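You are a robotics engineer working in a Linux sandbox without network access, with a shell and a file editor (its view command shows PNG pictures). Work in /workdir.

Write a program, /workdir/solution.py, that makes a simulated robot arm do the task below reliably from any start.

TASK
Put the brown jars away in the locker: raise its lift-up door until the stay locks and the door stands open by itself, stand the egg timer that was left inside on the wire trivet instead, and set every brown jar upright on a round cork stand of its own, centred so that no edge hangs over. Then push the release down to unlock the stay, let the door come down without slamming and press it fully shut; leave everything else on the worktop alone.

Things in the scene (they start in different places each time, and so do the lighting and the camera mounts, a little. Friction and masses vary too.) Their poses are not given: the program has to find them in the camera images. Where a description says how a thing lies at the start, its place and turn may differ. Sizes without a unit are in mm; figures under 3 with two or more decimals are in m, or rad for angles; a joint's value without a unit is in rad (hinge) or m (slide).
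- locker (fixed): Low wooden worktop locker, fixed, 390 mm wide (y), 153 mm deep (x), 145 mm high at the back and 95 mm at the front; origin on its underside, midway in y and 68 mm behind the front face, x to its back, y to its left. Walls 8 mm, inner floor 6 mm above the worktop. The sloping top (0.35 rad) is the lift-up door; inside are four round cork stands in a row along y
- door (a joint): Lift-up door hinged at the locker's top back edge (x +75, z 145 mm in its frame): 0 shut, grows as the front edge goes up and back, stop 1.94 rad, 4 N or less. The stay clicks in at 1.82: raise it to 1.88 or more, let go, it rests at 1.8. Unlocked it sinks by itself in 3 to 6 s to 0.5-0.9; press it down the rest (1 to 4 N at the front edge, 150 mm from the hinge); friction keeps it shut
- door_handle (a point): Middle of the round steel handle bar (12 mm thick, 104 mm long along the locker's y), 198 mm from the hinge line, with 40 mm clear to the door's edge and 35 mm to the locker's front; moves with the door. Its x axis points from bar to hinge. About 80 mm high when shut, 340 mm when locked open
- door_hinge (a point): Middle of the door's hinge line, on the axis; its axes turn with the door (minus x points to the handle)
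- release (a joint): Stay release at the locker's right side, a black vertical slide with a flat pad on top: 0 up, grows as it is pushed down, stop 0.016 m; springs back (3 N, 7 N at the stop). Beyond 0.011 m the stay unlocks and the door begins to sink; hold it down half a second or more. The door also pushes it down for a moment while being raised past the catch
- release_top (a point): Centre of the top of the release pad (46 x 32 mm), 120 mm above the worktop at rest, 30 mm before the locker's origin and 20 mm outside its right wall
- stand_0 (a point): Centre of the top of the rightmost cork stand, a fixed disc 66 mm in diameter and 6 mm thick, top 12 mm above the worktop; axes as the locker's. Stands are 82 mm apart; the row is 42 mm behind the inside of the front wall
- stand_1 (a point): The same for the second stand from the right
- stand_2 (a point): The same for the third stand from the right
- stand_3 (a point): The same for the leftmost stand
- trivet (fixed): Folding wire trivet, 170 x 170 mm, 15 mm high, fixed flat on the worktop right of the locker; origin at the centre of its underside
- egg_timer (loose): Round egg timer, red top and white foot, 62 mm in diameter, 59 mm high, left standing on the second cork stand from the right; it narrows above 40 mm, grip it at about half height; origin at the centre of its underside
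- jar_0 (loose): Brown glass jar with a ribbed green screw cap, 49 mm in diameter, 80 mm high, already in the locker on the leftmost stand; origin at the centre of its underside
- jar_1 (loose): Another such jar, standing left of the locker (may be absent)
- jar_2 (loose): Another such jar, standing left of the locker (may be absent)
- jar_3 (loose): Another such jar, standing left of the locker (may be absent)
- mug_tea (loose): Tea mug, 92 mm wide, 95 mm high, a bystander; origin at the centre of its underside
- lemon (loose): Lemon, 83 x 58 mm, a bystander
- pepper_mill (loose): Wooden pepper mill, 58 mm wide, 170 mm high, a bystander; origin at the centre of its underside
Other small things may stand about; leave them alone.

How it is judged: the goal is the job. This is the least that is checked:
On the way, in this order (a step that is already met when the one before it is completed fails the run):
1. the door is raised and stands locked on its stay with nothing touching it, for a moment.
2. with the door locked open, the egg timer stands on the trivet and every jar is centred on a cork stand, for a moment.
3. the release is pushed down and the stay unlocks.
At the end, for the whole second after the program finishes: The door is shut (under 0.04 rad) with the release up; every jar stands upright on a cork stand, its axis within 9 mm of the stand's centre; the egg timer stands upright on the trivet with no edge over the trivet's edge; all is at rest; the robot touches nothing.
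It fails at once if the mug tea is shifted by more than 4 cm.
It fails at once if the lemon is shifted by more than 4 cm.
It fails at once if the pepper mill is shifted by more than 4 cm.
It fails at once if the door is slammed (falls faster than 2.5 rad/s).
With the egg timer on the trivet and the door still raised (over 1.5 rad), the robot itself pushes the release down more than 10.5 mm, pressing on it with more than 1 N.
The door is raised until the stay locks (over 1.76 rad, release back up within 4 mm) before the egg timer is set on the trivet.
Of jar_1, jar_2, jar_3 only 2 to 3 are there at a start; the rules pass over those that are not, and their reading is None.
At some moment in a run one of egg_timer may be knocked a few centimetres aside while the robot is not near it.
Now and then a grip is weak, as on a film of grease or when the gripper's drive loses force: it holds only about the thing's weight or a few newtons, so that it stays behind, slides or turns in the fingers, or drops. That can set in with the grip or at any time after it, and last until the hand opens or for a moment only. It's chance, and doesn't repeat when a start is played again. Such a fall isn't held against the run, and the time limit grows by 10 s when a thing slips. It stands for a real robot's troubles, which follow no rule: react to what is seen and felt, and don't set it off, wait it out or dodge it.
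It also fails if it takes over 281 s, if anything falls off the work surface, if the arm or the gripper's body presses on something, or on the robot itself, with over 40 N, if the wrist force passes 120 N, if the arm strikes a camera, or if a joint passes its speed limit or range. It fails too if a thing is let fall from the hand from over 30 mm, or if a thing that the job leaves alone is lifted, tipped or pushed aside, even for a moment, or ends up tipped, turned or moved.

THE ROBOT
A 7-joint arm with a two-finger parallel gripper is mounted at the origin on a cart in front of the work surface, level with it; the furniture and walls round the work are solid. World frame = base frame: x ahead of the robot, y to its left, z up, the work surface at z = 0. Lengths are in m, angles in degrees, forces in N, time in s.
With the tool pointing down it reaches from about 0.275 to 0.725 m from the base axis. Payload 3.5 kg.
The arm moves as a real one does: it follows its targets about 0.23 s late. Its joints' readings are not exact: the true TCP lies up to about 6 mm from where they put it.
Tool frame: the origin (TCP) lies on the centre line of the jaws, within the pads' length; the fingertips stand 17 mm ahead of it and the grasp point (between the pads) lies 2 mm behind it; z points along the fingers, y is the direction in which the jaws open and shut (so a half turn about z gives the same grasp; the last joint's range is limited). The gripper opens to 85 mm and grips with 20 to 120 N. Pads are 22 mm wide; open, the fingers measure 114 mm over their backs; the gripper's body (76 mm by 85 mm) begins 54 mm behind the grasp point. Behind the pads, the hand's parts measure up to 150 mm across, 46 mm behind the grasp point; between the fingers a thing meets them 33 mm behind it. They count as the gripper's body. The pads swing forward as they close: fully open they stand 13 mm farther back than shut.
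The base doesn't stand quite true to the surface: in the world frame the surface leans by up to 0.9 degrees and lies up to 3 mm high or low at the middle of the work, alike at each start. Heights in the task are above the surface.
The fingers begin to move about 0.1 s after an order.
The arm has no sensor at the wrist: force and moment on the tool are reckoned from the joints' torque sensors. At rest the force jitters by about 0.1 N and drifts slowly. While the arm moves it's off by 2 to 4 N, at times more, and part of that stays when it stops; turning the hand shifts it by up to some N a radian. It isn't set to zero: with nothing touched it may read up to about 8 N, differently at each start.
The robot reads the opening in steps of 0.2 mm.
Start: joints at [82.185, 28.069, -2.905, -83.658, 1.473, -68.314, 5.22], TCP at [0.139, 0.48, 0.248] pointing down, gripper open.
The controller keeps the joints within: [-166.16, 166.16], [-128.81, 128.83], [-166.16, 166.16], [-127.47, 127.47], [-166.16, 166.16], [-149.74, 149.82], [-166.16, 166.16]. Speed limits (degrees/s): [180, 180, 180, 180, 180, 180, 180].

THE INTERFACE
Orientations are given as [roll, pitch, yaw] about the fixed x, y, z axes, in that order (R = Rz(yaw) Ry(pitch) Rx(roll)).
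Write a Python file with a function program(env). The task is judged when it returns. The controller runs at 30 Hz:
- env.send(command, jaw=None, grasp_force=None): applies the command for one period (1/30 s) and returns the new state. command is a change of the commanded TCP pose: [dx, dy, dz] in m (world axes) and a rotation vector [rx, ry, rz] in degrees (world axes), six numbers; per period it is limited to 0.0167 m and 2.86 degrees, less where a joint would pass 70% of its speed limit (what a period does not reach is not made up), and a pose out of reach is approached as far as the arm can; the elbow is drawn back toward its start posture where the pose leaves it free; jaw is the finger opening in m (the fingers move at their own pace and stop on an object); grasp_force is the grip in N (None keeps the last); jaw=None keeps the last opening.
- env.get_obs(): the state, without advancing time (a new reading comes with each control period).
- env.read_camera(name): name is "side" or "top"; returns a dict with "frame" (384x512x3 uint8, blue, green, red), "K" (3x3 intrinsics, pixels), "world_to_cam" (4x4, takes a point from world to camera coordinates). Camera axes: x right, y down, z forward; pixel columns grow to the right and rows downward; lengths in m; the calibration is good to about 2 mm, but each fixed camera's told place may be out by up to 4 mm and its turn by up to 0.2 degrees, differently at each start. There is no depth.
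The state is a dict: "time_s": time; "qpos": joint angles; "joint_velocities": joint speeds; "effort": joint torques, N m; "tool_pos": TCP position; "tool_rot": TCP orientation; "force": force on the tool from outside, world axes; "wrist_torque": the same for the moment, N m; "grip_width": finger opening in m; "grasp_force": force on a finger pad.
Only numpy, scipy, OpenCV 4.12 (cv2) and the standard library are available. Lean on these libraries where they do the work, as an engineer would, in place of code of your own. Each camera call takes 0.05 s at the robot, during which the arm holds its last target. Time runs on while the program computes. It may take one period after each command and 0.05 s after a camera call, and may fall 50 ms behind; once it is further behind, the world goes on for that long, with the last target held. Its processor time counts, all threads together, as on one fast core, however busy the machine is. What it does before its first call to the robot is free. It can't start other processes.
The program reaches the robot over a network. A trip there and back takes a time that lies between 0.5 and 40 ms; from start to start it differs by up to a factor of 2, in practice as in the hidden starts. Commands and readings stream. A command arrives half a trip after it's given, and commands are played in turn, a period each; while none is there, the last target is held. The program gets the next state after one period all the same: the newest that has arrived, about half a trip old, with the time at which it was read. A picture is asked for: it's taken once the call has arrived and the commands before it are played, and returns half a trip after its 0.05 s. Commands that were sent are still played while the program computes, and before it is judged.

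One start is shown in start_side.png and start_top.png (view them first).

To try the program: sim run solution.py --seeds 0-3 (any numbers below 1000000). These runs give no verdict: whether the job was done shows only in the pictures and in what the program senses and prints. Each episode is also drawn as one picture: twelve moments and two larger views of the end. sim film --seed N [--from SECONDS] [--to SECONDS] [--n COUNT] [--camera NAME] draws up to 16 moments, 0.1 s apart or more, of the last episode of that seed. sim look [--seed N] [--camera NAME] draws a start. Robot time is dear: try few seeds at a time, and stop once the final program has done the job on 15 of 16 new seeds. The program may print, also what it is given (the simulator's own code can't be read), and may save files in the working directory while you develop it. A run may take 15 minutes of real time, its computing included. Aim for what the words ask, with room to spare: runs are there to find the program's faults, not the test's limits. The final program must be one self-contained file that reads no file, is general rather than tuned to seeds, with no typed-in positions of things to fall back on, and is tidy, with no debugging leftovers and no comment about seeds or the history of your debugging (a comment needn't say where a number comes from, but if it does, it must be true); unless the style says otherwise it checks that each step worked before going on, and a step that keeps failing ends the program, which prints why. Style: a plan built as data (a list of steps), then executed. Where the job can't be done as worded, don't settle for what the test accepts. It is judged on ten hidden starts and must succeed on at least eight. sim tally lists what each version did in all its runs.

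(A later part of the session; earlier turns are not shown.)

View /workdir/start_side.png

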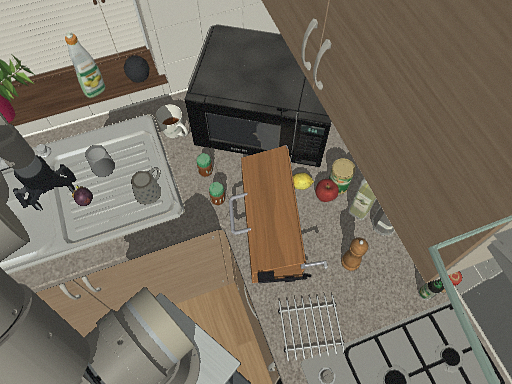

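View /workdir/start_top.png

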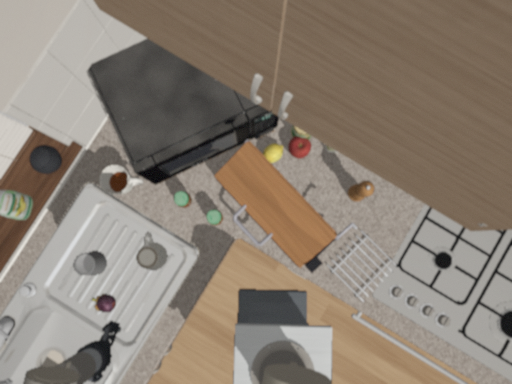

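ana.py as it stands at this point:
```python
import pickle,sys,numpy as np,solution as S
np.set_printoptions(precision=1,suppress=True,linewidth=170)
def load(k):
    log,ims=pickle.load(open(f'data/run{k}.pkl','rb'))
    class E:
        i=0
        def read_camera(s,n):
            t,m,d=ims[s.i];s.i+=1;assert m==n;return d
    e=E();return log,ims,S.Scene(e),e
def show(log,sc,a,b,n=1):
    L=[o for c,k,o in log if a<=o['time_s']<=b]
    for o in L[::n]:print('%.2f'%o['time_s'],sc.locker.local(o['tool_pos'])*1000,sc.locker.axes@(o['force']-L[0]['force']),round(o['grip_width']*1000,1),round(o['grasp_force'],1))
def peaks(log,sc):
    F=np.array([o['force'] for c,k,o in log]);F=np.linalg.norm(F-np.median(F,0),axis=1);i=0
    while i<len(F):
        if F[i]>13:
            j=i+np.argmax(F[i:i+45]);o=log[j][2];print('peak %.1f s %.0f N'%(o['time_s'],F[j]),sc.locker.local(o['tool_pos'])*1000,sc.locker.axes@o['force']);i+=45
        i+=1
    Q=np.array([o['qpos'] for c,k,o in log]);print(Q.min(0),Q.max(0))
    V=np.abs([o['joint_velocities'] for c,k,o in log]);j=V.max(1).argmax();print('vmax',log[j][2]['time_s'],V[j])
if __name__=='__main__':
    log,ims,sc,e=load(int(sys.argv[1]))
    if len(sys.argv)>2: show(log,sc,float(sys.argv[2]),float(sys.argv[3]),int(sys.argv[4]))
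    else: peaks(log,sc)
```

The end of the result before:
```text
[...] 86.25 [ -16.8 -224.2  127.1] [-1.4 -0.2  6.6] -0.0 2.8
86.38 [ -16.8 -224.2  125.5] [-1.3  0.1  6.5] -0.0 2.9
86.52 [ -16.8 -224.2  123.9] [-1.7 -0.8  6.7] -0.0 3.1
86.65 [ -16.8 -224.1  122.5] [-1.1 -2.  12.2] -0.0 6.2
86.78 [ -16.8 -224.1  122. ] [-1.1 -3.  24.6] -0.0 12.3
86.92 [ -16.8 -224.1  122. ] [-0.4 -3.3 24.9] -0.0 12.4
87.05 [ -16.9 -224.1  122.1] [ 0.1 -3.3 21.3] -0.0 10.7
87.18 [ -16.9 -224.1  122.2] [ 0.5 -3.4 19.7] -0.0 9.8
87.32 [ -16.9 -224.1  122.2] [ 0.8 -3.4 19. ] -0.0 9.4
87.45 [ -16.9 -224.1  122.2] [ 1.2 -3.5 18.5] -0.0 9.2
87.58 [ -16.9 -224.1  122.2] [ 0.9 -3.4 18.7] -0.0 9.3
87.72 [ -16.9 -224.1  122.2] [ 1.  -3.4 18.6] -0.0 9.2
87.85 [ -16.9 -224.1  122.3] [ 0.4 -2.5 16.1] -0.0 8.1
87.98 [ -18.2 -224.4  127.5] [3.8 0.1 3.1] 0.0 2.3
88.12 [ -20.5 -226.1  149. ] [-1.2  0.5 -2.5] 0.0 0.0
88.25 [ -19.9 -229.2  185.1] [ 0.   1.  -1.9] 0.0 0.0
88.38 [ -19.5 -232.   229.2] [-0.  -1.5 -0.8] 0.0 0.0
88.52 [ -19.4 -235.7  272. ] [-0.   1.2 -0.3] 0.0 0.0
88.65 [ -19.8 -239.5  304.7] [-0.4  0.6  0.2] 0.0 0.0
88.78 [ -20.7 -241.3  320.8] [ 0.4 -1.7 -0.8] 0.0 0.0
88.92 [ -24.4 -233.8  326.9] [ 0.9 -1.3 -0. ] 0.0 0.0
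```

```bash
cd /workdir; python3 ana.py 0 79.8 81.4 2; cat > zoom.py <<'E'
from ana import *
import cv2
def crop(sc,d,n,c,R=30,z=6,marks=()):
    v=S.View(d,sc.side_shift if n=='side' else (0,0,0));u=v.pixels(c).astype(int)-R
    f=cv2.copyMakeBorder(d['frame'],R,R,R,R,0)[u[1]+R:u[1]+3*R,u[0]+R:u[0]+3*R]
    im=cv2.resize(f,None,fx=z,fy=z,interpolation=cv2.INTER_CUBIC)
    for m in marks:
        for p in v.pixels(m): cv2.circle(im,tuple(((p-u)*z+(z-1)/2).round().astype(int).tolist()),1,(255,255,0),-1)
    return im
ring=lambda c,r,h:np.array([c+r*S.heading(a)+h*S.UP for a in np.arange(16)*np.pi/8])
if __name__=='__main__':
  rows=[]
  for k in(0,1):
    log,ims,sc,e=load(k);T=[];B=[]
    for i in range(7):
        j=e.i;sc.look()
        if i in(0,1,3):
            f=sc.timer.foot;m=[ring(f,.031,.03),sc.trivet.world([[x,y,.015] for x in(-.085,.085) for y in(-.085,.085)])]
            T.append(crop(sc,ims[j][2],'top',f+.03*S.UP,marks=m,z=5));T.append(crop(sc,ims[j+1][2],'side',f+.03*S.UP,marks=m,z=5))
        if i==4: 
            m=[ring(s,.033,0) for s in sc.stands]+[ring(j_.foot,.0245,.08) for j_ in sc.jars]
            B=[crop(sc,ims[j+a][2],n,sc.stands.mean(0)+.04*S.UP,R=75,marks=m) for a,n in enumerate(('top','side'))]
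    rows.append(np.hstack(T))
  cv2.imwrite('data/m.png',np.vstack(rows+[np.hstack(B)]))
E
python3 zoom.py
```

View /workdir/data/m.png

```text
79.80 [ 169.5 -382.4   63. ] [0. 0. 0.] 85.0 0.0
79.87 [ 169.5 -382.4   61.4] [-0.7 -0.1  0.1] 85.0 0.0
79.93 [ 169.5 -382.4   59.7] [-1.3 -0.  -0.5] 85.0 0.0
80.00 [ 169.5 -382.4   58. ] [-0.9  0.3 -1. ] 85.0 0.0
80.07 [ 169.5 -382.4   56.4] [-0.4 -0.  -0.7] 85.0 0.0
80.13 [ 169.5 -382.4   54.8] [-0.5  1.1 -1.2] 85.0 0.0
80.20 [ 169.5 -382.4   53.1] [-0.6  0.4 -1.5] 85.0 0.0
80.27 [ 169.5 -382.4   51.5] [-1.   0.1 -0.8] 85.0 0.0
80.33 [ 169.5 -382.4   49.8] [-1.2  0.2 -0.8] 85.0 0.0
80.40 [ 169.3 -382.4   48.5] [-0.5  1.  -1.1] 85.0 0.0
80.47 [ 169.3 -382.4   47.8] [-0.3  1.3 -0.3] 85.0 0.0
80.53 [ 169.4 -382.4   47.5] [-0.4  1.  -0.7] 84.5 0.0
80.60 [ 169.7 -384.6   48.3] [-7.4 -8.1 29.5] 76.2 15.8
80.67 [ 170.  -389.    50.4] [-16.3 -14.2  67.1] 67.1 35.1
80.73 [ 170.1 -391.6   51.9] [-18.8 -12.7  66.3] 60.8 43.1
80.80 [ 170.1 -391.5   51.9] [-16.4 -13.4  63.6] 60.6 42.0
80.87 [ 170.1 -391.6   51.9] [-16.4 -12.3  65.6] 60.6 43.4
80.93 [ 170.  -391.5   51.9] [-16.1 -12.4  65.7] 60.6 43.4
81.00 [ 170.  -391.5   51.9] [-15.8 -12.6  65.5] 60.6 43.1
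81.07 [ 170.  -391.5   52. ] [-15.2 -13.3  62.1] 60.4 41.7
81.13 [ 169.9 -391.5   52.4] [-11.1 -17.2  40.9] 60.1 32.7
81.20 [ 170.6 -384.5   53.8] [ 0.9 -2.1  0.1] 57.3 42.3
81.27 [ 165.9 -382.1   57.2] [-2.5  2.2 -5.5] 57.3 42.6
81.33 [ 165.6 -383.3   68.9] [-2.6  0.3 -4.4] 57.3 42.7
81.40 [ 166.4 -382.4   83.7] [-2.4  0.7 -5.1] 57.3 42.6
```

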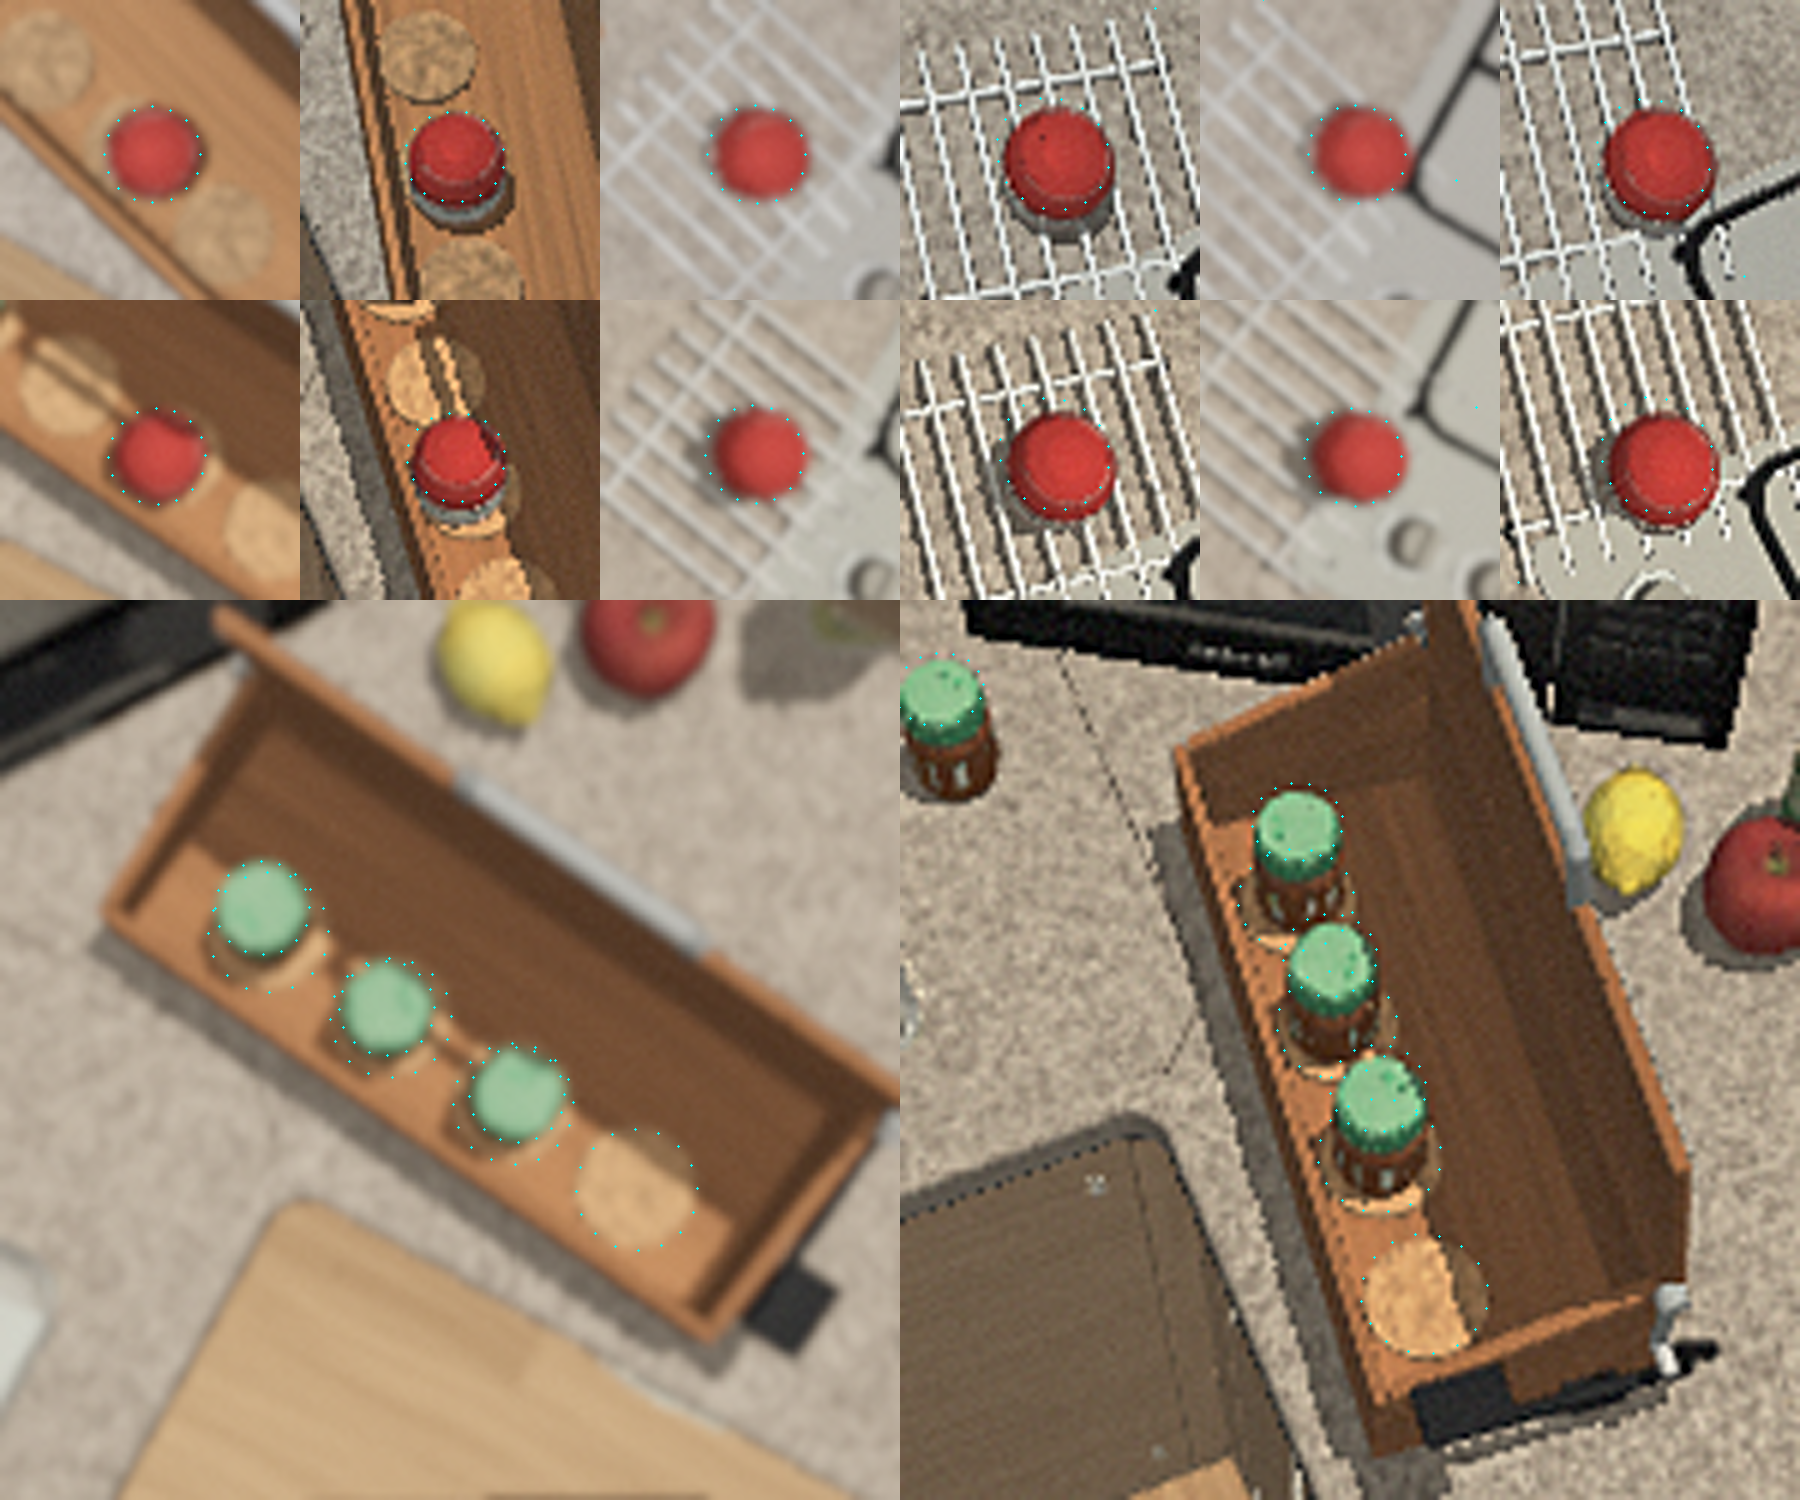

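```bash
cd /workdir; cat > mis1.py <<'E'

def _program(env):
    r=Robot(env);arm=r.arm;sc=r.scene
    r.raise_door();r.withdraw_and_look()
    def lay(thing,spot,top_dir,grip):
        # reverse of standing up: grip upright with a 45 degree lean, spin, lay down
        yaw=top_dir+np.pi; yaw=(yaw+np.pi)%(2*np.pi)-np.pi
        rot=hand_rotation(yaw,np.pi/4)
        tcp=thing.foot+grip*UP+r.offset+rot.apply(-.003*UP)
        r.travel(tcp*[1,1,0]+TRAVEL_HEIGHT*UP,hand_rotation(yaw))
        r.pick_up(thing.kind,tcp,rot,min(.085,2*thing.kind.radius+.026))
        arm.move(tcp*[1,1,0]+.14*UP);print('q',np.round(arm.state['qpos']))
        sg=-np.sign(arm.state['qpos'][6])
        for i in range(2): arm.move(arm.target,arm.rotation*Rotation.from_rotvec(sg*np.pi/2*UP))
        print('q',np.round(arm.state['qpos']))
        r.set_down(spot+thing.kind.radius*UP+r.offset,arm.rotation,.08)
        arm.move(arm.target,hand_rotation(yaw-sg*np.pi/2))
        r.withdraw_and_look()
    def attempt(f,*a):
        try:f(*a)
        except Trouble as e: print(e);arm.let_go(.08);r.withdraw_and_look()
    r.move_timer();r.withdraw_and_look()
    attempt(lay,sc.timer,sc.trivet.world(TRIVET_TOP*UP),np.radians(-140),.032)
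    out=lambda:sorted([j for j in sc.jars if j.upright and not sc.inside(j.foot)],key=lambda j:distance(j.foot,sc.stands[2]))
    def drop(a,b):
        j=out()[0];lean,pick,place=r.plan_transfer(j,sc.stands[2],.058)
        r.pick_up(JAR,j.foot+.058*UP+r.offset,hand_rotation(pick.yaw),pick.opening)
        arm.move(r.at_locker(a),hand_rotation(sc.locker.yaw));arm.held_width=None
        arm.move(r.at_locker(b),jaw=.07);r.withdraw_and_look()
    attempt(drop,[-.048,.0,.205],[-.046,0,.205])
    attempt(drop,[-.085,.15,.205],[-.086,.15,.205])
    bench=sc.locker.world([-.15,.11,0])
    pickle.dump(1,open('data/flag','wb'))
    r.withdraw_and_look()
E
cat solution.py devtail.py mis1.py > dev.py; time sim run dev.py --seeds 5
```

```text
seed 5: ran (76.15 s)
  peaks (forces smoothed over 0.04 s; joint_speed as a share of its limit): {'wrist_N': 24.35, 'joint_speed': 0.5}
  printed:
         door 0.00 jars [([-142.0, 229.1], 1), ([-187.6, 116.4], 1)] timer None
         width 11.1 32
         offset [0.4, 2.4, 0.0] -> [3.8, 2.4, 0.0]
         door 1.86 jars [([-18.2, 120.5], 1), ([-141.9, 229.0], 1), ([-187.5, 116.3], 1)] timer ([-21.1, -27.1], [133.0, -326.7], 1)
         lean 5 [(2.3, 0, 85.0), (63.0, 0, 71.0)]
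         width 58.8 45
         touch at z 46.5 aim 33.0
         door 1.86 jars [([-18.2, 120.6], 1), ([-141.9, 229.0], 1), ([-187.6, 116.2], 1)] timer ([137.5, -333.5], [-56.8, -38.6], 1)
         width 57.8 42
    q [ -70.   40.   16.  -90.   39.  -64. -119.]
    q [-57.  45.   0. -86.  50. -67.  50.]
         touch at z 38.3 aim 32.0
         door 1.86 jars [([-18.2, 120.5], 1), ([-141.9, 229.0], 1), ([-187.5, 116.3], 1)] timer None
         lean 0 [(32.6, 0, 75.0), (8.9, 0, 58.0)]
         width 45.8 43
         door 1.86 jars [([-18.2, 120.5], 1), ([59.4, -24.8], 0), ([-141.9, 229.0], 1)] timer None
         lean 0 [(31.9, 0, 75.0), (8.9, 0, 58.0)]
         width 46.0 43
         door 1.86 jars [([-18.2, 120.5], 1), ([59.4, -24.8], 0), ([-211.1, 89.8], 0)] timer None
         door 1.86 jars [([-18.2, 120.5], 1), ([59.4, -24.8], 0), ([-210.9, 89.9], 0)] timer None
    saved 2
seed 5 drawn, picture: /workdir/pics/film_19_5.png
1 run

real	6m15.905s
user	0m0.066s
sys	0m0.045s
```

```bash
cd /workdir; python3 - <<'E'
from zoom import *
log,ims,sc,e=load(2)
R=[]
for j in (len(ims)-10,len(ims)-2):
  R.append(np.hstack([crop(sc,ims[j+a][2],n,sc.locker.world([0,-.1,0]),R=120,z=4) for a,n in enumerate(('top','side'))]))
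cv2.imwrite('data/m.png',np.vstack(R))
E
```

View /workdir/data/m.png

View /workdir/pics/film_19_5.png

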